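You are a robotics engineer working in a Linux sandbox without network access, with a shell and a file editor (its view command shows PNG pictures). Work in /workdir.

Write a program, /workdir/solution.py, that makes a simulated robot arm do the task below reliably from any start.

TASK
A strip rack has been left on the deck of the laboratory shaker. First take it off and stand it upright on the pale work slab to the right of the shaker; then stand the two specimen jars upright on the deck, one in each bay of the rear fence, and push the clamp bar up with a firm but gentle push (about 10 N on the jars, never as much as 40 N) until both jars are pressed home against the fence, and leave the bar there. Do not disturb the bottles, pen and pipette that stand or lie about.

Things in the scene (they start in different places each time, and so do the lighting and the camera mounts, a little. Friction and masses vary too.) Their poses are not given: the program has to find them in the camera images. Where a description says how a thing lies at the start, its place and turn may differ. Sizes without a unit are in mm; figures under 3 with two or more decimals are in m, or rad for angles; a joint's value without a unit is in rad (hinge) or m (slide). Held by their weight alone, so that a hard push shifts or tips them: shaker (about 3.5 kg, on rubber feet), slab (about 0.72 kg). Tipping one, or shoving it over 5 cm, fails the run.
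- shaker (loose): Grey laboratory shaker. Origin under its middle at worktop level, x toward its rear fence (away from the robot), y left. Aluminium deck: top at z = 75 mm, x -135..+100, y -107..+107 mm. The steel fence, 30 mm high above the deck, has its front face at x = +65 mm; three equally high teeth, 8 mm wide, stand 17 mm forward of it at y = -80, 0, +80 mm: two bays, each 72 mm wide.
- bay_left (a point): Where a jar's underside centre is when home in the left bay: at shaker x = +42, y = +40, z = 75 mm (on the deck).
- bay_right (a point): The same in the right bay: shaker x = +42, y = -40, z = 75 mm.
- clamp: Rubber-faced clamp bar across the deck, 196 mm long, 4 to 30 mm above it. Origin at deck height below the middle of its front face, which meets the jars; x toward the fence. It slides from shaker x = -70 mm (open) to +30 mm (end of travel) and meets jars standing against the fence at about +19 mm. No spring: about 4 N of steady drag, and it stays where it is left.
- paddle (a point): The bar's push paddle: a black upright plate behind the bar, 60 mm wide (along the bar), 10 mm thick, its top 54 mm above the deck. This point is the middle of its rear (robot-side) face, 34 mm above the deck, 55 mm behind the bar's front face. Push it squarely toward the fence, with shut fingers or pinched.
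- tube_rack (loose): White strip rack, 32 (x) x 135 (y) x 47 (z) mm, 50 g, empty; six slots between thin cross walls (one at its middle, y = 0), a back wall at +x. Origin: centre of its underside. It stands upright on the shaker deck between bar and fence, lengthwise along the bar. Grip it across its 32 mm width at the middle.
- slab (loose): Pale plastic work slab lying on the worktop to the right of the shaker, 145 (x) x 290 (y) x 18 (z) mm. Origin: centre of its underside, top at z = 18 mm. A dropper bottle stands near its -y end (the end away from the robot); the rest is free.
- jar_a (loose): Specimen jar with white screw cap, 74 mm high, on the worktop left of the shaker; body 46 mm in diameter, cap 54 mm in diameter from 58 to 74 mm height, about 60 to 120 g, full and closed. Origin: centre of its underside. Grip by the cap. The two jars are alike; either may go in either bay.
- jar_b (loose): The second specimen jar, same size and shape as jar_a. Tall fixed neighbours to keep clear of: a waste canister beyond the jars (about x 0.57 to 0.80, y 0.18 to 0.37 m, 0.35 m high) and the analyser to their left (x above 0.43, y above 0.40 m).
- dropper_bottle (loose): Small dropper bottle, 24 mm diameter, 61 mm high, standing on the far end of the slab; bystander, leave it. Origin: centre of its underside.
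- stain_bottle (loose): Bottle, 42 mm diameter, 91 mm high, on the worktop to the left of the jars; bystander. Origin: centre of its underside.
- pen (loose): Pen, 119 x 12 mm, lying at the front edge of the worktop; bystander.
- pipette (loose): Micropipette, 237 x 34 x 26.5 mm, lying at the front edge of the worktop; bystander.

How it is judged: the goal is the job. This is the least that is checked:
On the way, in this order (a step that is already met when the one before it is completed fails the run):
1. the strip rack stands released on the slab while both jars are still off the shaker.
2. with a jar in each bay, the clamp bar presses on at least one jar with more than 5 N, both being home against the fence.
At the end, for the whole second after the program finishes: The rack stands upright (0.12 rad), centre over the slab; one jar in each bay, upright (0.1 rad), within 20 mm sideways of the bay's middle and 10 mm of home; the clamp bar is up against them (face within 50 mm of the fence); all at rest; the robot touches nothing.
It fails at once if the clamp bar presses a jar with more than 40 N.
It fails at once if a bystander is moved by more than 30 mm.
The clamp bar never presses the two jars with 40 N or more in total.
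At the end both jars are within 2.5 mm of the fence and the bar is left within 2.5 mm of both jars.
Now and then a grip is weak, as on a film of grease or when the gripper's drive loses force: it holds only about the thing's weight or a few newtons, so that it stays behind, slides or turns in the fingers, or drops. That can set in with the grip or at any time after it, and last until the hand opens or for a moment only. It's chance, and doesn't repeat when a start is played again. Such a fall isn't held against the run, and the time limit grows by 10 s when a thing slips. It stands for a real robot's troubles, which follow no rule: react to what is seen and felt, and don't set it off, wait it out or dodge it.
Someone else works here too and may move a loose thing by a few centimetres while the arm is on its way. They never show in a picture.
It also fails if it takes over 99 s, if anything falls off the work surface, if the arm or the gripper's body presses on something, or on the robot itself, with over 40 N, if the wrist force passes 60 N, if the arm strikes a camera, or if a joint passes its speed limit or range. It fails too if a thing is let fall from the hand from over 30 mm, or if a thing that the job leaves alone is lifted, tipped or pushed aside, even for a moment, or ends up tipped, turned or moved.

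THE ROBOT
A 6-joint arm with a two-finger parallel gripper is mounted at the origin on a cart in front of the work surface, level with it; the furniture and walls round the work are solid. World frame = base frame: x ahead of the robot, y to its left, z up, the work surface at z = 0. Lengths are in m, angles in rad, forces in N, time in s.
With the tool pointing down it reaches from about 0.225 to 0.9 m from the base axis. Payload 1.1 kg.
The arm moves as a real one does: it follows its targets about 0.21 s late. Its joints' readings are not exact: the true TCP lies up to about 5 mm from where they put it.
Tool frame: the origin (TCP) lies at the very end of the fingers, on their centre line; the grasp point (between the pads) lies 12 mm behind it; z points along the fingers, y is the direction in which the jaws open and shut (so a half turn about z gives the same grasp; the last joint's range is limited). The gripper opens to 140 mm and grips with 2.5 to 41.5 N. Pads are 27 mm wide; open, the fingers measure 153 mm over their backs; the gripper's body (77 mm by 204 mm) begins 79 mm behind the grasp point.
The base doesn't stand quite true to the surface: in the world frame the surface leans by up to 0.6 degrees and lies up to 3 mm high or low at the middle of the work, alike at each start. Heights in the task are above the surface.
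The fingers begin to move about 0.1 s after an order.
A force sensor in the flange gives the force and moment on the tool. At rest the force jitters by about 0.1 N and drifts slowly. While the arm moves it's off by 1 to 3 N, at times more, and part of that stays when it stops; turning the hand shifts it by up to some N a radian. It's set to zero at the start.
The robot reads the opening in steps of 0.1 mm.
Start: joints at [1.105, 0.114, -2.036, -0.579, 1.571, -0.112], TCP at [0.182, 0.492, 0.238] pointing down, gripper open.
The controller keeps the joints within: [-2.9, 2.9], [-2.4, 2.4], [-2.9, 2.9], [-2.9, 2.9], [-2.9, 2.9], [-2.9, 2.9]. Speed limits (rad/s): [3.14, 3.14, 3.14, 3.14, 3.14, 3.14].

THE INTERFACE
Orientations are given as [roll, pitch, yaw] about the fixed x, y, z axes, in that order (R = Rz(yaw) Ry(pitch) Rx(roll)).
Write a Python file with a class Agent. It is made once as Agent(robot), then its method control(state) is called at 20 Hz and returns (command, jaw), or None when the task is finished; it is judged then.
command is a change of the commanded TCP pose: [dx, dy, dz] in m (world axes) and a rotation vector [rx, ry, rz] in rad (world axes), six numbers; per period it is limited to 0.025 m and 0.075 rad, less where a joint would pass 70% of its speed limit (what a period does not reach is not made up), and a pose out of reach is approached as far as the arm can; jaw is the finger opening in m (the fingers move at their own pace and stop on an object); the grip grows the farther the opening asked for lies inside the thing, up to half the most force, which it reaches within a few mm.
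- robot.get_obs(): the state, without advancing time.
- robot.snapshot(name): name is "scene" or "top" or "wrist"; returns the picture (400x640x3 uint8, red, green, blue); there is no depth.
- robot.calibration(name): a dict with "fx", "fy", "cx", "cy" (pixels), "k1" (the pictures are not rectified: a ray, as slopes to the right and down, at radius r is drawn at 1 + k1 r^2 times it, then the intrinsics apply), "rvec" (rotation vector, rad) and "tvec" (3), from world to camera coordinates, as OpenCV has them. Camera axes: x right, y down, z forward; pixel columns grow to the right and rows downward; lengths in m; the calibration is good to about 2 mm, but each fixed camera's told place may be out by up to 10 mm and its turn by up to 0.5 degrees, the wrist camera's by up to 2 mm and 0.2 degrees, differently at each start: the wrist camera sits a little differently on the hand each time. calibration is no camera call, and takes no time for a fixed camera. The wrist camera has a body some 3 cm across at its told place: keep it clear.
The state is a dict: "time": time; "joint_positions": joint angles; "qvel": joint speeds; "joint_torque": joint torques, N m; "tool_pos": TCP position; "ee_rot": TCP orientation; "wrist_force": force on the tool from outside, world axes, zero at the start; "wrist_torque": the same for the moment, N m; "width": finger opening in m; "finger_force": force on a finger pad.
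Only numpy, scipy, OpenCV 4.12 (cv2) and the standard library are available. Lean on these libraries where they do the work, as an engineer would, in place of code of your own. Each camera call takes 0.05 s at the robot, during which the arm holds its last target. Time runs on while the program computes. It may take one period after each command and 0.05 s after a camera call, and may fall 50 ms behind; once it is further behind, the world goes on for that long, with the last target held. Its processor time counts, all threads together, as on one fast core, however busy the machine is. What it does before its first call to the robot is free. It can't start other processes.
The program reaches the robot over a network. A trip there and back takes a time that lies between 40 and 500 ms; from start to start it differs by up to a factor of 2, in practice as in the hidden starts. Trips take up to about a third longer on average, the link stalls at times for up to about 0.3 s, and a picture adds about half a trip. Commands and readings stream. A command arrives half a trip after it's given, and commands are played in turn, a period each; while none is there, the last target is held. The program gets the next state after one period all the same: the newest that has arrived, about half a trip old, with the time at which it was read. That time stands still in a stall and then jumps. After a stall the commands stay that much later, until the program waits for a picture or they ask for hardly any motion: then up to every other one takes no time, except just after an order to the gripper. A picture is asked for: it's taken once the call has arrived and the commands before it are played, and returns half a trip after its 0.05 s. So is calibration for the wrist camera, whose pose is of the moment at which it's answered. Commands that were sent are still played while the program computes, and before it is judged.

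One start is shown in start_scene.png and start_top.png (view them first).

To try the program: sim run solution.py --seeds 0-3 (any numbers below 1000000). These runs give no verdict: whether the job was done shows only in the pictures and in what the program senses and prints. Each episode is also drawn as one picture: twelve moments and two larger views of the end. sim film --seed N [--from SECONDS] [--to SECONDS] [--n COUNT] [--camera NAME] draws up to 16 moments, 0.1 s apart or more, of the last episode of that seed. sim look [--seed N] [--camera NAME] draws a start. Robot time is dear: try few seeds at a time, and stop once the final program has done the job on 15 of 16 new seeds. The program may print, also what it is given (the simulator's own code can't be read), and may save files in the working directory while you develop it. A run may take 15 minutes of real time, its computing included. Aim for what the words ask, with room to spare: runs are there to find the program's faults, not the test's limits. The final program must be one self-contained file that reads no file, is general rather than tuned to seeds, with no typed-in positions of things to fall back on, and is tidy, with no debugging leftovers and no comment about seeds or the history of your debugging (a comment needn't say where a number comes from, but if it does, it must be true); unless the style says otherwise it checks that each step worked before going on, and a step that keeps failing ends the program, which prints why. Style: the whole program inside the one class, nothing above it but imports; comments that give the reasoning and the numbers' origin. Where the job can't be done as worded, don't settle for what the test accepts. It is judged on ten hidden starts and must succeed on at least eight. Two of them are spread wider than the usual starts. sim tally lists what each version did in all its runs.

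```bash
cd /workdir; ls -la; sim --help; which sim; python3 -V; nproc
```

View /workdir/start_scene.png

View /workdir/start_top.png

```text
total 720
drwxr-xr-x  3 agent agent   4096 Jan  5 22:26 .
drwxr-xr-x 23 root  root    4096 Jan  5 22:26 ..
drwxr-xr-x  2 agent agent   4096 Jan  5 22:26 pics
-rw-r--r--  1 agent agent 309228 Jan  1  1970 start_scene.png
-rw-r--r--  1 agent agent 413021 Jan  1  1970 start_top.png
usage: sim [-h] {run,look,film,tally} ...

positional arguments:
  {run,look,film,tally}

options:
  -h, --help            show this help message and exit
/bin/sim
Python 3.13.15
4
```

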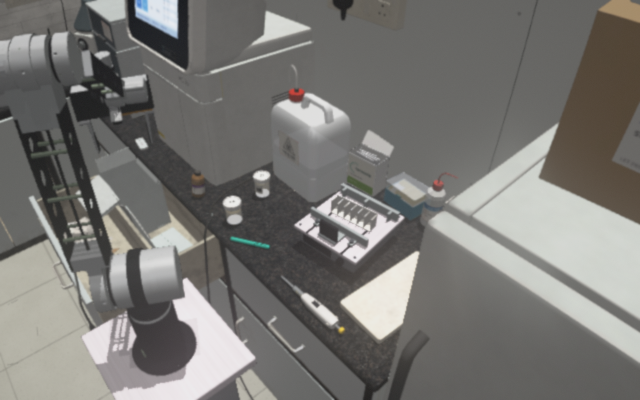

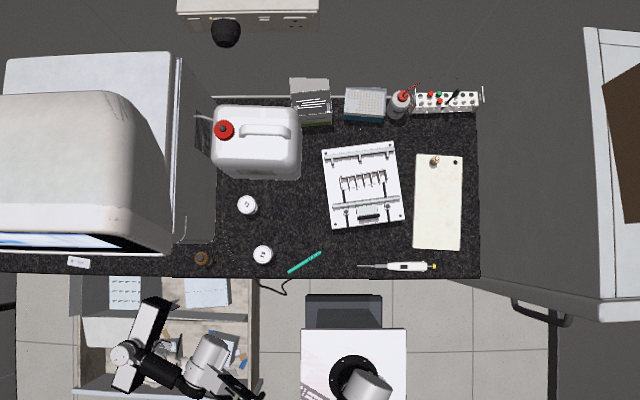

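```bash
cd /workdir; for c in run look film tally; do sim $c --help; done; ls pics; python3 -c "import cv2,scipy,numpy;print(cv2.__version__,scipy.__version__,numpy.__version__)"; python3 -c "import matplotlib"
```

```bash
cd /workdir; python3 -c "
import cv2
a=cv2.imread('start_top.png')[70:300,170:500];cv2.imwrite('/tmp/a.png',cv2.resize(a,None,fx=4,fy=4,interpolation=cv2.INTER_CUBIC))
a=cv2.imread('start_scene.png')[120:350,170:470];cv2.imwrite('/tmp/b.png',cv2.resize(a,None,fx=4,fy=4,interpolation=cv2.INTER_CUBIC))"
```

View /tmp/a.png

View /tmp/b.png

```text
usage: sim run [-h] [--seeds SEEDS] [--film] program

positional arguments:
  program

options:
  -h, --help     show this help message and exit
  --seeds SEEDS
  --film
usage: sim look [-h] [--seed SEED] [--camera CAMERA]

options:
  -h, --help       show this help message and exit
  --seed SEED
  --camera CAMERA
usage: sim film [-h] [--seed SEED] [--from START] [--to STOP] [--n N]
                [--camera CAMERA]

options:
  -h, --help       show this help message and exit
  --seed SEED
  --from START
  --to STOP
  --n N
  --camera CAMERA
usage: sim tally [-h] [program]

positional arguments:
  program

options:
  -h, --help  show this help message and exit
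4.12.0 1.16.1 2.3.5
Traceback (most recent call last):
  File "<string>", line 1, in <module>
    import matplotlib
ModuleNotFoundError: No module named 'matplotlib'
```

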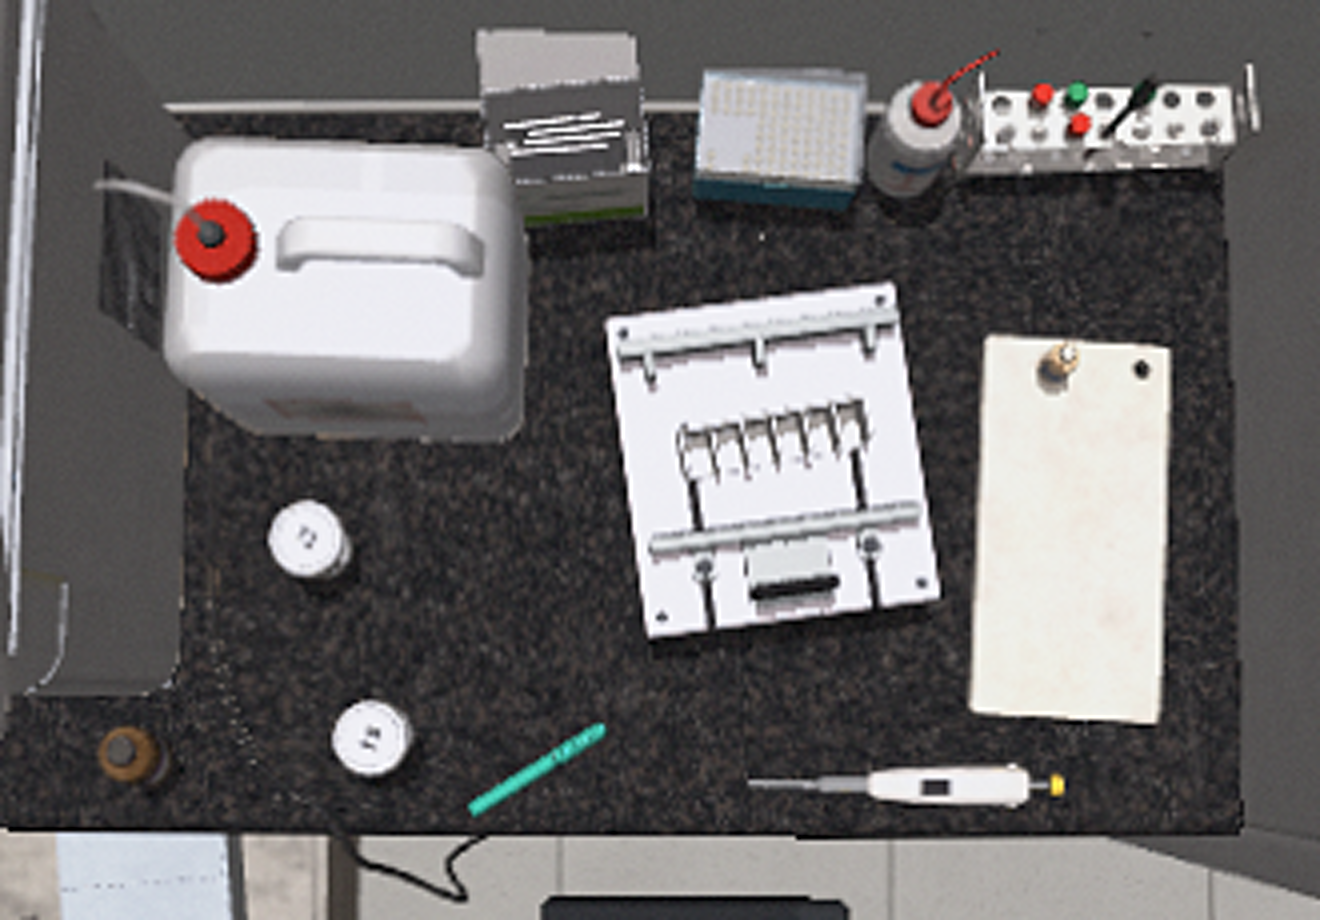

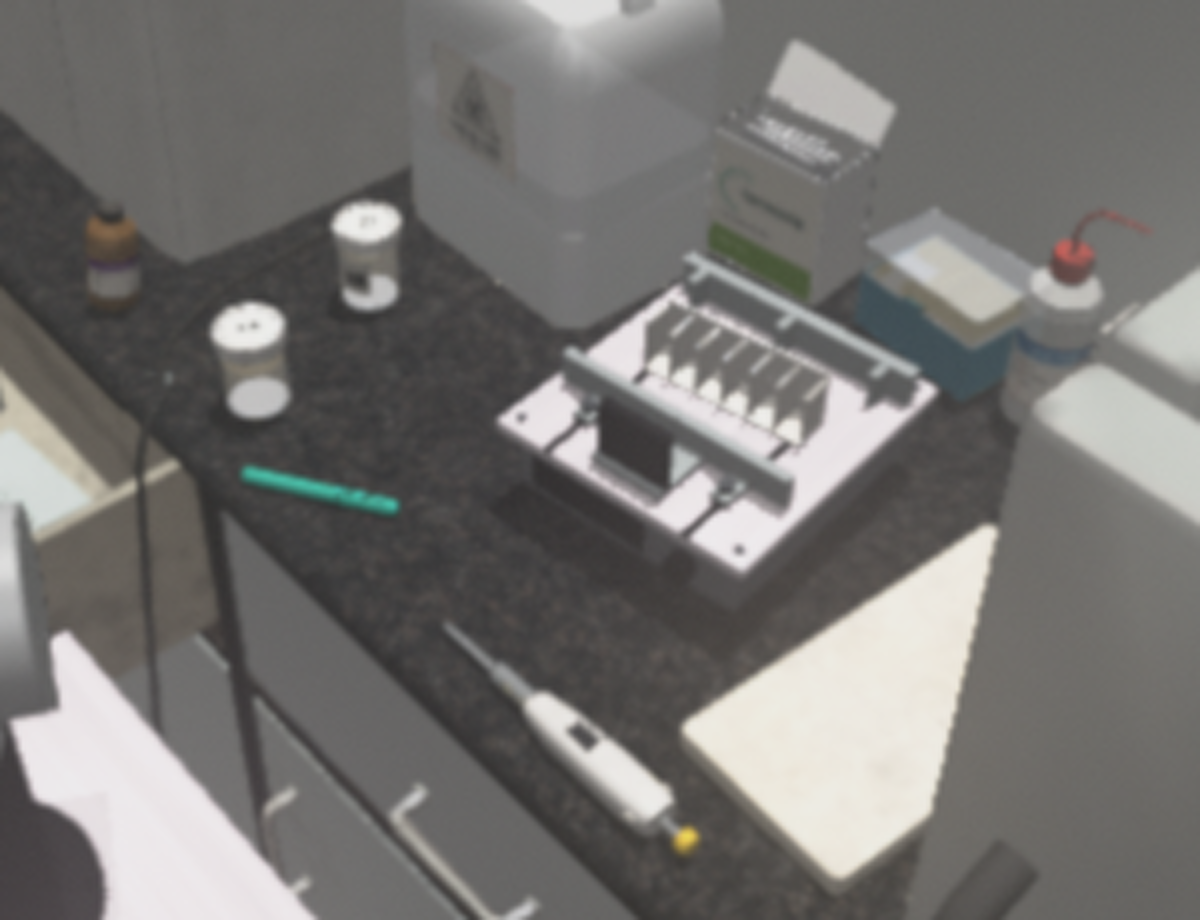

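```bash
cd /workdir; time sim look --seed 1 --camera top; sim look --seed 1 --camera wrist; sim look --seed 2; ls pics
```

```text
picture: /workdir/pics/look_1.png
picture: /workdir/pics/look_2.png
picture: /workdir/pics/look_3.png
look_1.png
look_2.png
look_3.png

real	0m3.487s
user	0m0.012s
sys	0m0.012s
```

```bash
cd /workdir; mkdir -p looks; cp pics/look_2.png /tmp/w.png; for s in $(seq 0 23); do p=$(sim look --seed $s --camera top | cut -d' ' -f2); cp $p looks/top_$s.png; done; python3 -c "
import cv2,numpy as np
ims=[cv2.imread(f'looks/top_{s}.png') for s in range(24)];print(ims[0].shape)
ims=[i[60:310,150:520] for i in ims]
cv2.imwrite('/tmp/a.png',np.vstack([np.hstack(ims[i*5:i*5+5]) for i in range(4)]))"
```

View /tmp/a.png

View /tmp/w.png

```text
(400, 640, 3)
```

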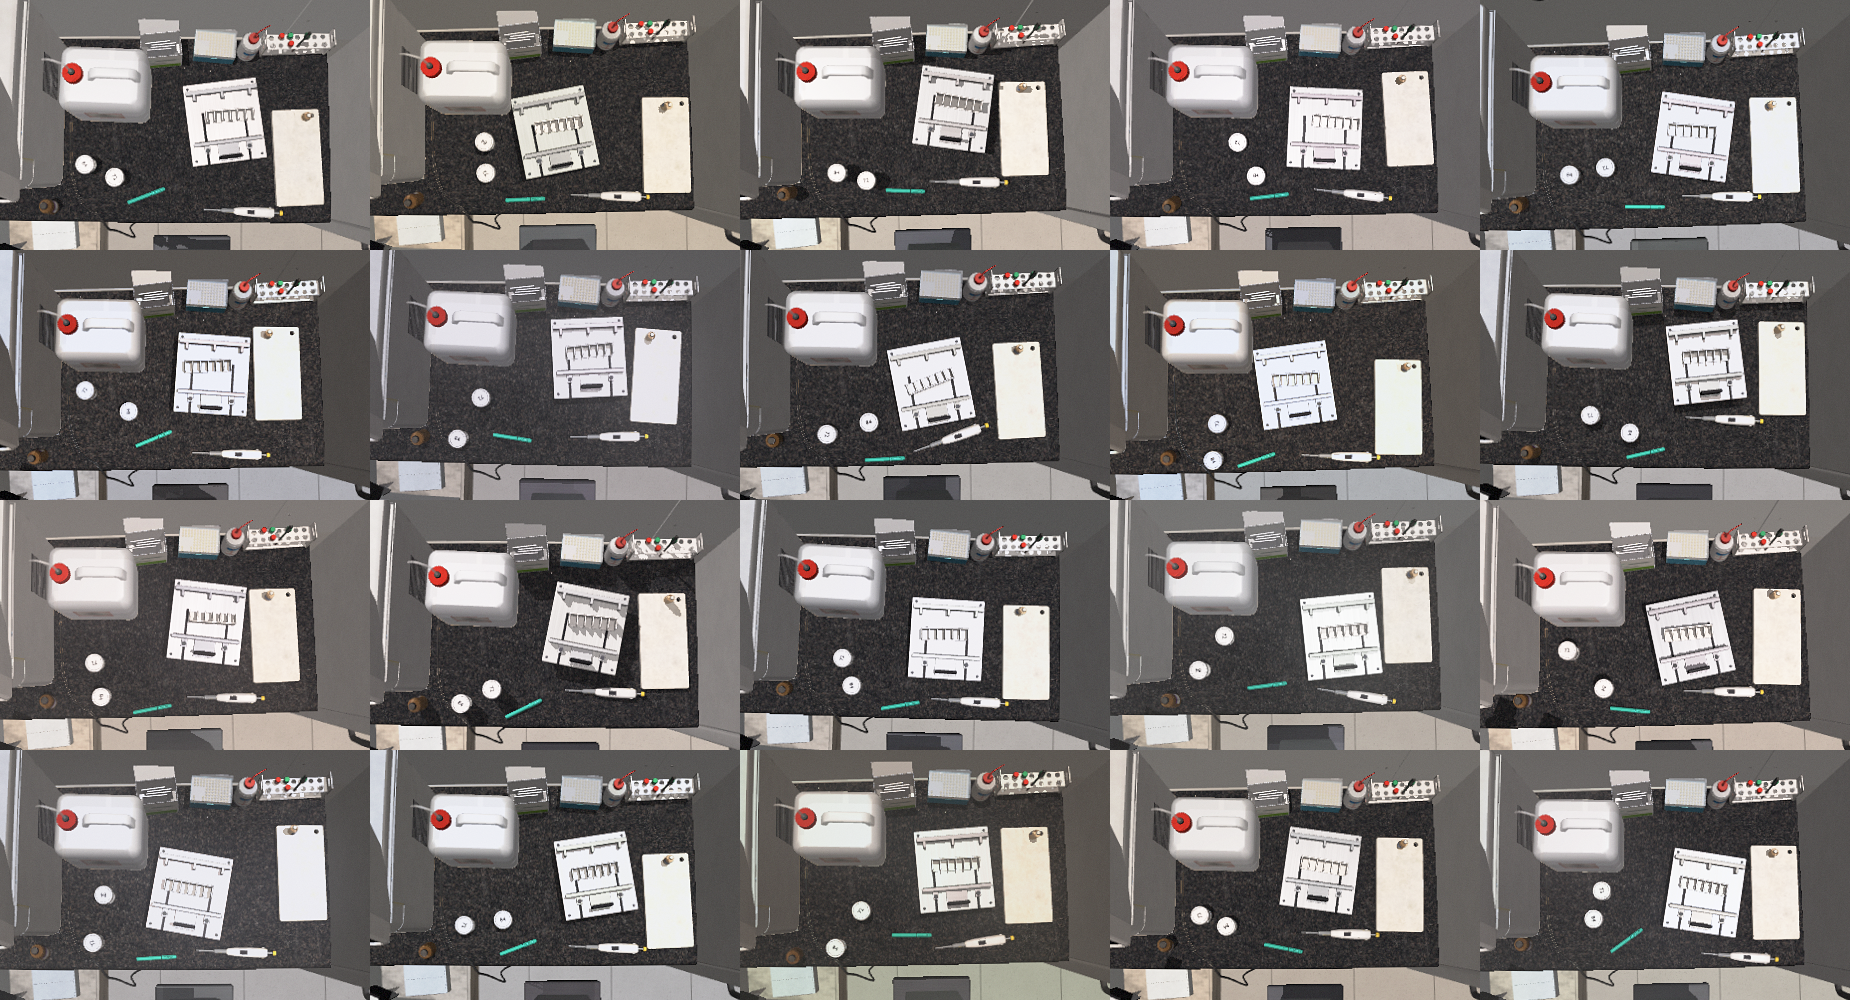

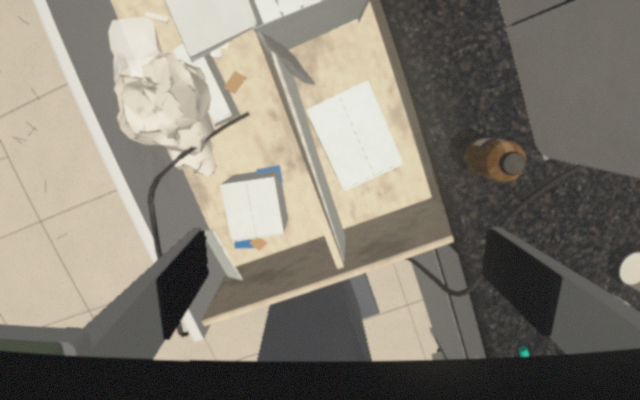

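```bash
cd /workdir; mkdir -p dev data; cat > dev/p0.py <<'E'
import numpy as np, cv2
from scipy.spatial.transform import Rotation as R
np.set_printoptions(precision=4,suppress=True,linewidth=150)
class Agent:
    def __init__(s,robot):
        s.r=robot; st=robot.get_obs(); print(st)
        for n in ('scene','top','wrist'):
            c=robot.calibration(n); print(n,c, robot.get_obs()['time'])
            Rc=R.from_rotvec(c['rvec']).as_matrix(); p=-Rc.T@np.array(c['tvec']); print(p,Rc.T)
        Rt=R.from_euler('xyz',st['ee_rot']).as_matrix(); print(Rt); print(Rt.T@(p-st['tool_pos']),Rt.T@Rc.T)
        s.k=0
    def control(s,st):
        s.k+=1; print(st['time'],end=' ')
        if s.k==5:
            s.r.snapshot('wrist'); print('snap',s.r.get_obs()['time'])
        if s.k>10: return None
        return np.zeros(6),0.14
E
time sim run dev/p0.py --seeds 0
```

```text
seed 0: ran (2.28 s)
  peaks (forces smoothed over 0.04 s; joint_speed as a share of its limit): {'wrist_N': 0.01, 'joint_speed': 0.0}
  printed:
    {'time': 0.0, 'joint_positions': array([ 1.105 ,  0.1138, -2.037 , -0.5778,  1.5708, -0.112 ]), 'qvel': array([ 0.0007, -0.0005, -0.0016, -0.0016, -0.0017,  0.0002]), 'joint_torque': array([  0.0862, -14.4345,  10.3199,  -2.2043,  -0.0071,   0.0192]), 'tool_pos': array([0.1815, 0.4918, 0.2377]), 'ee_rot': array([-3.1413,  0.0022,  1.217 ]), 'wrist_force': array([0., 0., 0.]), 'wrist_torque': array([-0.0001, -0.0012,  0.0007]), 'finger_force': 0.0, 'width': 0.13968}
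    scene {'fx': 452.95313461284127, 'fy': 452.95313461284127, 'cx': 315.4874971376797, 'cy': 198.587257975965, 'k1': -0.11931220148733046, 'rvec': array([ 2.1535, -0.8417,  0.3556]), 'tvec': array([-0.3415,  0.3362,  1.0532])} 0.0
    [-0.1171 -0.6685  0.9371] [[ 0.7414 -0.4522  0.4959]
     [-0.6707 -0.4757  0.5691]
     [-0.0214 -0.7545 -0.6559]]
    top {'fx': 464.2823940297411, 'fy': 464.2823940297411, 'cx': 322.5580839487485, 'cy': 198.93847381193933, 'k1': -0.12834541190818954, 'rvec': array([ 2.1825, -2.182 ,  0.1048]), 'tvec': array([0.0932, 0.5555, 1.3615])} 0.0
    [0.4366 0.1072 1.4031] [[-0.0002 -0.9963  0.0858]
     [-0.9999 -0.0007 -0.0101]
     [ 0.0101 -0.0858 -0.9963]]
    wrist {'fx': 368.86022912322, 'fy': 368.86022912322, 'cx': 311.65716370600006, 'cy': 198.3209572558973, 'k1': -0.08026138696668476, 'rvec': array([-2.8542,  0.5106,  0.0619]), 'tvec': array([0.019 , 0.4769, 0.5411])} 0.0667
    [0.1878 0.5639 0.4092] [[ 0.938  -0.3364 -0.0835]
     [-0.3466 -0.9099 -0.2279]
     [ 0.0007  0.2427 -0.9701]]
    [[ 0.3465  0.9381 -0.001 ]
     [ 0.9381 -0.3465 -0.002 ]
     [-0.0022 -0.0003 -1.    ]]
    [ 0.0694 -0.0192 -0.1716] [[-0.0002 -0.9706 -0.2406]
     [ 1.     -0.0004  0.0009]
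     [-0.0009 -0.2406  0.9706]]
    0.0667 0.1167 0.1583 0.2167 0.2583 snap 0.5333
    0.5917 0.65 0.6833 0.7167 0.8 0.8333 
seed 0 drawn, picture: /workdir/pics/film_1_0.png
1 run

real	0m5.563s
user	0m0.019s
sys	0m0.016s
```

```bash
cd /workdir; cat > dev/top0.py <<'E'
import numpy as np, cv2
from scipy.spatial.transform import Rotation as R
c={'fx': 464.2823940297411, 'fy': 464.2823940297411, 'cx': 322.5580839487485, 'cy': 198.93847381193933, 'k1': -0.12834541190818954, 'rvec': np.array([ 2.1825, -2.182 ,  0.1048]), 'tvec': np.array([0.0932, 0.5555, 1.3615])}
def proj(c,P):
    q=P@R.from_rotvec(c['rvec']).as_matrix().T+c['tvec']; s=q[...,:2]/q[...,2:]; s=s*(1+c['k1']*(s**2).sum(-1,keepdims=True)); return s*c['fx']+[c['cx'],c['cy']]
im=cv2.imread('looks/top_0.png')
xs=np.arange(0.95,-0.1,-0.001); ys=np.arange(0.75,-0.6,-0.001)
X,Y=np.meshgrid(xs,ys,indexing='ij'); uv=proj(c,np.stack([X,Y,0*X],-1)).astype('f4')
o=cv2.remap(im,uv[...,0],uv[...,1],cv2.INTER_CUBIC)
for x in np.arange(0,1,.1):
    r=int((0.95-x)*1000); cv2.line(o,(0,r),(2000,r),(0,200,0),1); cv2.putText(o,'%.1f'%x,(0,r),0,.5,(0,0,255))
for y in np.arange(-.5,.8,.1):
    r=int((0.75-y)*1000); cv2.line(o,(r,0),(r,2000),(0,200,0),1); cv2.putText(o,'%.1f'%y,(r,15),0,.5,(0,0,255))
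cv2.imwrite('/tmp/a.png',o)
E
python3 dev/top0.py
```

View /tmp/a.png

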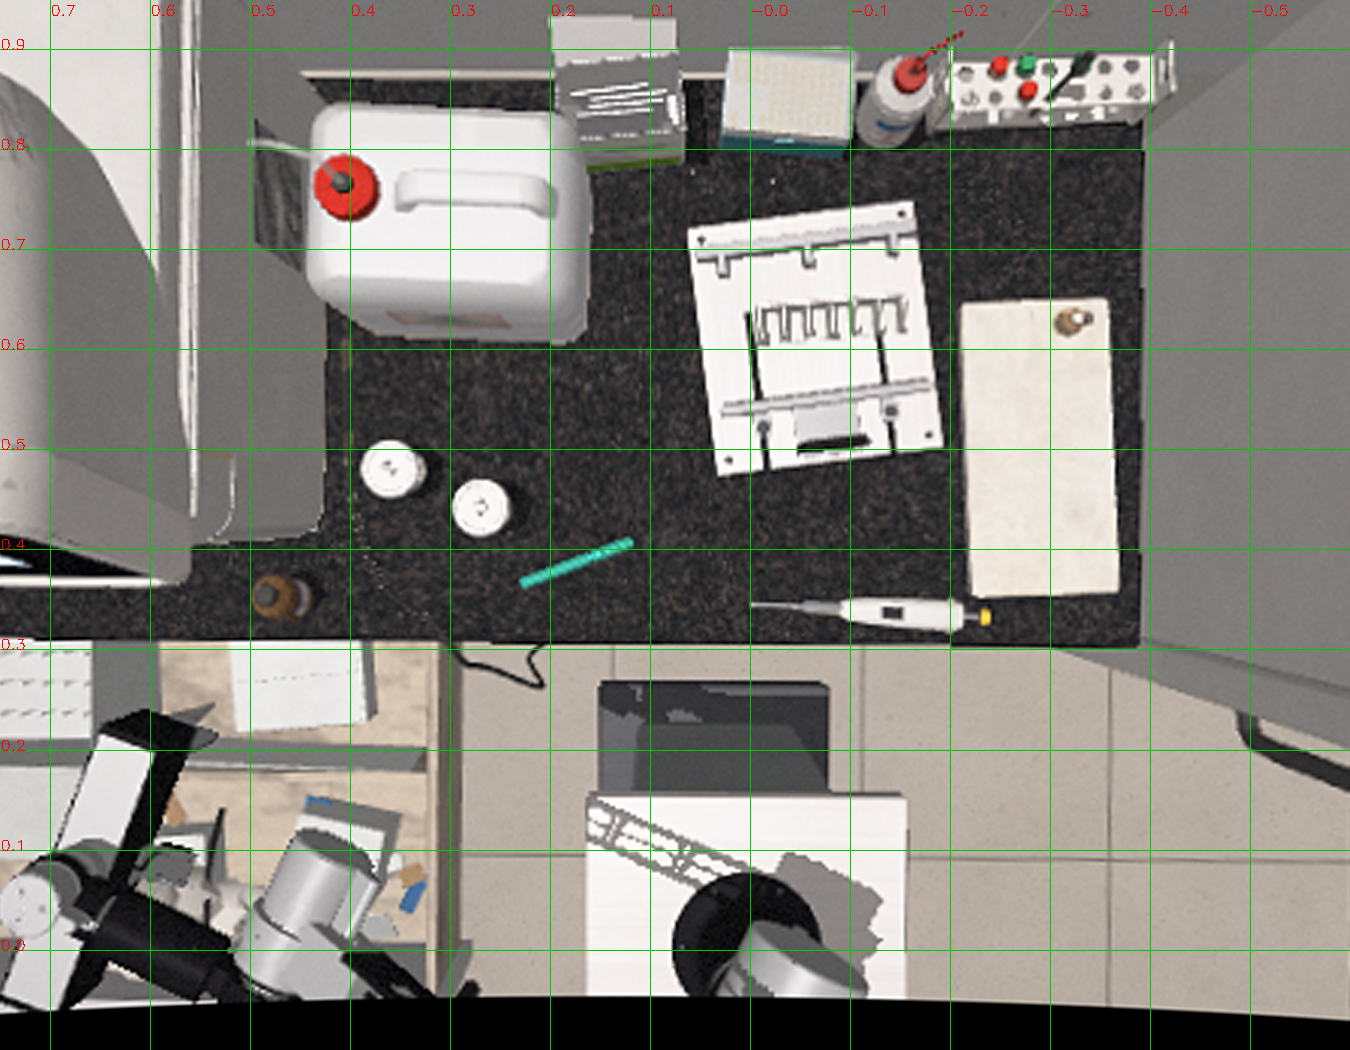

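```bash
cd /workdir; cat > dev/survey.py <<'E'
import numpy as np, cv2, pickle, time
from scipy.spatial.transform import Rotation as R
np.set_printoptions(precision=4,suppress=True,linewidth=150)
def proj(c,P):
    q=P@R.from_rotvec(c['rvec']).as_matrix().T+c['tvec']; s=q[...,:2]/q[...,2:]; s=s*(1+c['k1']*(s**2).sum(-1,keepdims=True)); return s*c['fx']+[c['cx'],c['cy']]
def coarse(im,c):
    g=im.min(2); res=.004; out={}
    def ortho(z):
        X,Y=np.meshgrid(np.arange(.3,.82,res),np.arange(-.4,.45,res),indexing='ij'); uv=proj(c,np.stack([X,Y,0*X+z],-1)).astype('f4')
        o=cv2.remap(g,uv[...,0],uv[...,1],cv2.INTER_LINEAR); t,_=cv2.threshold(o,0,255,cv2.THRESH_OTSU)
        m=np.where(o>t,1,-1).astype('f4'); m[(X>.58)&(Y>.17)]=0
        return X,Y,m
    u,v=np.meshgrid(*[np.arange(-48,49)*res]*2,indexing='ij')
    for n,z,a,b in(('deck',.075,.1175,.107),('slab',.018,.145,.0725)):
        X,Y,m=ortho(z); best=(-9,)
        for t in np.arange(-.7,.7,.04):
            d=np.maximum(abs(u*np.cos(t)+v*np.sin(t))-a,abs(-u*np.sin(t)+v*np.cos(t))-b)
            i=(d<0); o=(d>0)&(d<.012); k=(i/i.sum()-o/o.sum()).astype('f4')/2
            s=cv2.filter2D(m,-1,k,borderType=cv2.BORDER_CONSTANT); j=s.argmax()
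            best=max(best,(s.flat[j],X.flat[j],Y.flat[j],t))
        out[n]=np.array(best)
    X,Y,m=ortho(.074); d=np.hypot(u,v)-.027; i=(d<0); o=(d>0)&(d<.012); k=(i/i.sum()-o/o.sum()).astype('f4')/2
    s=cv2.filter2D(m,-1,k,borderType=cv2.BORDER_CONSTANT)
    for n in 'abc':
        j=s.argmax(); out[n]=np.array([s.flat[j],X.flat[j],Y.flat[j]]); s[np.hypot(X-X.flat[j],Y-Y.flat[j])<.04]=-1
    return out
class Agent:
    def __init__(s,robot):
        s.r=robot; s.st=robot.get_obs(); s.p=s.st['tool_pos'].copy(); s.R=R.from_euler('xyz',s.st['ee_rot']); s.yaw=s.st['ee_rot'][2]
        s.pics=[]; s.log=[]; s.jaw=.14; s.g=s.run()
    def snap(s,n,tag):
        im=s.r.snapshot(n); c=s.r.calibration(n); s.st=s.r.get_obs(); s.pics.append((tag,n,im,c,s.st)); 
        if n=='wrist':
            Rc=R.from_rotvec(c['rvec']).as_matrix(); p=-Rc.T@np.array(c['tvec']);Rt=R.from_euler('xyz',s.st['ee_rot']).as_matrix()
            print(tag,s.st['time'],'err',1000*(s.st['tool_pos']-s.p),'cam',1000*Rt.T@(p-s.st['tool_pos']),R.from_matrix(Rt.T@Rc.T).as_rotvec(),s.st['wrist_force'])
        return im,c
    def move(s,p,yaw):
        p=np.array(p);p0=s.p.copy();y0=s.yaw
        T=max(np.linalg.norm(p-p0)/.35*1.57,abs(yaw-y0)/1.3*1.57,.7); n=int(T/.05)+1
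        for i in range(1,n+1):
            f=.5-.5*np.cos(np.pi*i/n); q=p0+f*(p-p0); s.yaw=y0+f*(yaw-y0); Rn=R.from_euler('xyz',[np.pi,0,s.yaw])
            c=np.r_[q-s.p,(Rn*s.R.inv()).as_rotvec()]; s.p=q; s.R=Rn
            yield c
        for i in range(12): yield np.zeros(6)
    def over(s,xy,z,yaw):
        o=R.from_euler('xyz',[np.pi,0,yaw]).apply([.03,-.019,0])
        yield from s.move([xy[0]-o[0],xy[1]-o[1],z],yaw)
    def run(s):
        o=coarse(*s.snap('top','start')); print(o); s.snap('scene','start')
        m=(o['a'][1:]+o['b'][1:])/2
        yield from s.move([.3,.28,.24],0.6)
        yield from s.move([min(m[0],.42),min(m[1],.25),.18],0); s.snap('wrist','jars')
        d=o['deck']
        yield from s.over([.5,min(d[2],0)],.27,d[3]); s.snap('wrist','deck0')
        yield from s.over(d[1:3],.27,d[3]-np.pi/2); s.snap('wrist','deck1')
        s.jaw=.07
        yield from s.over(d[1:3],.19,d[3]-np.pi/2); s.snap('wrist','deck2');s.snap('top','deck2');s.snap('scene','deck2')
        s.jaw=0
        yield from s.move([*d[1:3],.16],d[3]-np.pi/2); s.snap('wrist','deck3')
        pickle.dump((s.pics,s.log),open('data/survey_%d.pkl'%int(1e3*d[1]+1e6*abs(d[2])),'wb'))
    def control(s,st):
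        s.st=st; s.log.append((st,s.p.copy(),s.jaw))
        c=next(s.g,None)
        return None if c is None else (c,s.jaw)
E
cat > dev/t1.py <<'E'
import sys; sys.path.insert(0,'dev')
from survey import *
from top0 import c
for s in range(24):
    t=time.process_time();o=coarse(cv2.imread(f'looks/top_{s}.png'),c);print(s,*o.values(),round(time.process_time()-t,2))
E
python3 dev/t1.py
```

```text
0 [ 0.8367  0.604  -0.056   0.14  ] [ 0.8964  0.5    -0.284   0.02  ] [0.9116 0.48   0.348 ] [0.9112 0.444  0.26  ] [0.5452 0.5    0.02  ] 0.16
1 [0.7548 0.572  0.06   0.18  ] [ 0.8961  0.54   -0.28    0.02  ] [0.9013 0.544  0.264 ] [0.8909 0.456  0.256 ] [0.5648 0.464  0.128 ] 0.15
2 [ 0.8435  0.64   -0.024  -0.14  ] [ 0.9096  0.592  -0.244   0.02  ] [0.931 0.432 0.228] [0.931 0.456 0.312] [ 0.5308  0.54   -0.1   ] 0.15
3 [ 0.8976  0.584  -0.028  -0.06  ] [ 0.9188  0.62   -0.288   0.02  ] [0.9241 0.448  0.172 ] [0.9146 0.544  0.224 ] [ 0.5376  0.488  -0.112 ] 0.15
4 [ 0.8605  0.56   -0.024  -0.14  ] [ 0.9112  0.54   -0.276   0.02  ] [0.9521 0.448  0.332 ] [0.884 0.468 0.232] [ 0.5462  0.648  -0.208 ] 0.15
5 [ 0.8555  0.596  -0.02   -0.06  ] [ 0.9278  0.608  -0.224   0.02  ] [0.9448 0.488  0.22  ] [0.8978 0.548  0.348 ] [ 0.4841  0.5    -0.1   ] 0.15
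6 [ 0.8597  0.644  -0.04    0.06  ] [ 0.8993  0.596  -0.248  -0.06  ] [0.931 0.528 0.272] [0.883 0.408 0.34 ] [0.6094 0.316  0.344 ] 0.15
7 [0.8221 0.568  0.04   0.18  ] [ 0.9317  0.556  -0.228   0.06  ] [0.9448 0.456  0.22  ] [0.9179 0.424  0.34  ] [0.4976 0.46   0.112 ] 0.15
8 [0.8569 0.564  0.06   0.14  ] [ 0.9511  0.504  -0.256  -0.02  ] [0.9109 0.452  0.28  ] [0.8904 0.348  0.292 ] [ 0.511  0.488 -0.04 ] 0.15
9 [ 0.8558  0.632  -0.06    0.1   ] [ 0.9359  0.62   -0.3    -0.02  ] [0.9448 0.428  0.16  ] [0.8971 0.476  0.272 ] [0.5432 0.312  0.324 ] 0.15
10 [ 0.8763  0.6    -0.004  -0.1   ] [ 0.9133  0.568  -0.212   0.02  ] [0.9521 0.484  0.32  ] [0.9039 0.388  0.3   ] [ 0.4902  0.5    -0.08  ] 0.15
11 [ 0.8233  0.584  -0.032  -0.18  ] [ 0.9109  0.552  -0.272   0.02  ] [0.9862 0.408  0.24  ] [0.9184 0.368  0.328 ] [ 0.5513  0.476  -0.1   ] 0.15
12 [ 0.8995  0.552  -0.004  -0.06  ] [ 0.9409  0.52   -0.248  -0.02  ] [0.9241 0.496  0.296 ] [0.9036 0.42   0.268 ] [0.5161 0.312  0.348 ] 0.15
13 [ 0.7948  0.56   -0.072   0.1   ] [ 0.8589  0.632  -0.284   0.02  ] [0.8501 0.464  0.336 ] [0.704 0.56  0.26 ] [0.5608 0.316  0.324 ] 0.15
14 [ 0.7896  0.556  -0.012   0.22  ] [ 0.9124  0.564  -0.284  -0.02  ] [0.8912 0.52   0.34  ] [0.8839 0.412  0.236 ] [ 0.5114  0.676  -0.224 ] 0.15
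15 [ 0.8572  0.54    0.044  -0.18  ] [ 0.8828  0.608  -0.3     0.02  ] [0.9108 0.396  0.324 ] [0.8633 0.536  0.292 ] [0.4911 0.464  0.148 ] 0.15
16 [ 0.8673  0.592  -0.06    0.14  ] [ 0.9268  0.524  -0.284   0.06  ] [0.9382 0.448  0.32  ] [0.9172 0.464  0.208 ] [0.5229 0.312  0.328 ] 0.15
17 [ 0.736  0.608 -0.024  0.1  ] [ 0.8884  0.6    -0.252   0.02  ] [0.9244 0.384  0.316 ] [0.911 0.488 0.244] [0.585 0.508 0.056] 0.15
18 [ 0.8915  0.608  -0.016  -0.14  ] [ 0.9263  0.572  -0.26   -0.02  ] [0.945 0.476 0.332] [0.931 0.444 0.256] [0.49  0.528 0.084] 0.15
19 [ 0.8821  0.544  -0.056  -0.14  ] [ 0.9397  0.548  -0.276   0.02  ] [0.9103 0.468  0.264 ] [0.8497 0.548  0.24  ] [ 0.5315  0.44   -0.128 ] 0.16
20 [ 0.774  0.632  0.032 -0.06 ] [ 0.9265  0.604  -0.208   0.02  ] [0.8501 0.392  0.34  ] [0.8367 0.54   0.348 ] [0.5366 0.548  0.124 ] 0.15
21 [ 0.7932  0.612  -0.04   -0.14  ] [ 0.9238  0.564  -0.244  -0.06  ] [0.9379 0.468  0.264 ] [0.9041 0.372  0.332 ] [0.5507 0.54   0.064 ] 0.15
22 [ 0.8825  0.608  -0.06    0.06  ] [ 0.9395  0.488  -0.28    0.02  ] [0.8974 0.384  0.336 ] [0.8966 0.468  0.172 ] [ 0.5107  0.524  -0.152 ] 0.15
23 [ 0.8775  0.62   -0.032   0.06  ] [ 0.9416  0.612  -0.252  -0.02  ] [0.9724 0.404  0.252 ] [0.8843 0.456  0.348 ] [0.5449 0.528  0.052 ] 0.15
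```

```bash
cd /workdir; time sim run dev/survey.py --seeds 5,11,13; ls data
```

```text
seed 5: ran (13.52 s, 0.15 s of it while the program computed)
  peaks (forces smoothed over 0.04 s; joint_speed as a share of its limit): {'wrist_N': 0.78, 'joint_speed': 0.44}
  printed:
    {'deck': array([ 0.8051,  0.58  , -0.036 , -0.06  ]), 'slab': array([ 0.9284,  0.588 , -0.244 , -0.02  ]), 'a': array([0.9384, 0.54  , 0.336 ]), 'b': array([0.9381, 0.476 , 0.208 ]), 'c': array([0.4895, 0.496 , 0.06  ])}
    jars 3.8 err [0.2293 0.7532 0.85  ] cam [  69.4182  -19.1543 -171.5865] [-0.1914 -0.19    1.5627] [ 3.6148 -1.7602 -0.3102]
    deck0 6.075 err [0.3158 0.8826 0.7019] cam [  69.4089  -19.1591 -171.5783] [-0.1915 -0.19    1.5626] [ 4.541  -1.5807  0.0075]
    deck1 8.8083 err [0.3346 0.6719 0.7653] cam [  69.4054  -19.1585 -171.5815] [-0.1914 -0.19    1.5626] [ 3.4533 -6.3549  0.1783]
    deck2 10.35 err [0.4057 0.6957 0.9301] cam [  69.415   -19.1641 -171.5941] [-0.1914 -0.19    1.5626] [ 3.6015 -6.1954  0.1354]
    deck3 12.2 err [0.3578 0.7289 0.835 ] cam [  69.4085  -19.1553 -171.5864] [-0.1914 -0.19    1.5626] [ 2.9852 -6.0456  0.197 ]
seed 11: ran (14.57 s, 0.15 s of it while the program computed)
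  peaks (forces smoothed over 0.04 s; joint_speed as a share of its limit): {'wrist_N': 0.75, 'joint_speed': 0.43}
  printed:
    {'deck': array([ 0.865,  0.58 , -0.04 , -0.18 ]), 'slab': array([ 0.9196,  0.552 , -0.28  ,  0.02  ]), 'a': array([0.9452, 0.404 , 0.228 ]), 'b': array([0.8774, 0.36  , 0.316 ]), 'c': array([ 0.5438,  0.472 , -0.112 ])}
    jars 4.1083 err [0.3268 0.696  0.771 ] cam [  69.408   -19.1678 -171.5912] [-0.1914 -0.19    1.5626] [-2.1424  1.8504  0.6451]
    deck0 6.575 err [0.318  0.8101 0.7181] cam [  69.413   -19.1616 -171.5968] [-0.1914 -0.19    1.5626] [-2.3467  2.5472  0.4358]
    deck1 9.4167 err [0.3354 0.6883 0.7523] cam [  69.4137  -19.1658 -171.5986] [-0.1914 -0.19    1.5626] [0.0372 4.1258 0.5759]
    deck2 11.075 err [0.3992 0.6959 0.8908] cam [  69.4125  -19.1638 -171.5879] [-0.1914 -0.19    1.5626] [0.709  4.2076 0.5958]
    deck3 13.225 err [0.3534 0.6839 0.7873] cam [  69.3841  -19.1589 -171.6114] [-0.1914 -0.19    1.5626] [ 0.2518  5.267  -0.1208]
seed 13: ran (14.61 s, 0.15 s of it while the program computed)
  peaks (forces smoothed over 0.04 s; joint_speed as a share of its limit): {'wrist_N': 0.79, 'joint_speed': 0.43}; upsets: ['jar_a was moved 32 mm at 3.0 s']
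  printed:
    {'deck': array([ 0.836,  0.536, -0.076,  0.1  ]), 'slab': array([ 0.8801,  0.6   , -0.284 , -0.02  ]), 'a': array([0.8946, 0.544 , 0.26  ]), 'b': array([0.8574, 0.444 , 0.336 ]), 'c': array([0.5117, 0.436 , 0.004 ])}
    jars 3.975 err [0.2445 0.7502 0.8357] cam [  69.4109  -19.1554 -171.5938] [-0.1914 -0.19    1.5626] [3.1594 3.1227 0.5618]
    deck0 6.6 err [0.3304 0.7906 0.7238] cam [  69.4096  -19.159  -171.5898] [-0.1914 -0.19    1.5626] [2.7961 3.7801 0.3964]
    deck1 9.475 err [0.3304 0.6735 0.7459] cam [  69.4115  -19.1656 -171.5968] [-0.1914 -0.19    1.5626] [ 7.0302  0.5009 -0.2029]
    deck2 11.1417 err [0.3934 0.6979 0.8665] cam [  69.4139  -19.1626 -171.5839] [-0.1914 -0.19    1.5626] [7.7303 0.9973 0.2107]
    deck3 13.25 err [0.3417 0.699  0.8089] cam [  69.4111  -19.166  -171.5915] [-0.1914 -0.19    1.5626] [6.6684 0.5131 0.7934]
seed 5 drawn, picture: /workdir/pics/film_4_5.png
seed 11 drawn, picture: /workdir/pics/film_4_11.png
seed 13 drawn, picture: /workdir/pics/film_4_13.png
3 run
survey_36579.pkl
survey_40579.pkl
survey_76535.pkl

real	0m17.720s
user	0m0.025s
sys	0m0.000s
```

```bash
cd /workdir; python3 -c "
import pickle,glob,cv2,numpy as np
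cols=[];o=[]
for f in sorted(glob.glob('data/survey*')):
    p,l=pickle.load(open(f,'rb')); cols.append(np.vstack([x[2] for x in p if x[1]=='wrist'])); o.append(np.vstack([x[2] for x in p if x[1]!='wrist' and x[0]=='deck2']))
cv2.imwrite('/tmp/a.png',np.hstack(cols)[...,::-1]);cv2.imwrite('/tmp/b.png',np.hstack(o)[...,::-1])"
```

View /tmp/a.png

View /tmp/b.png

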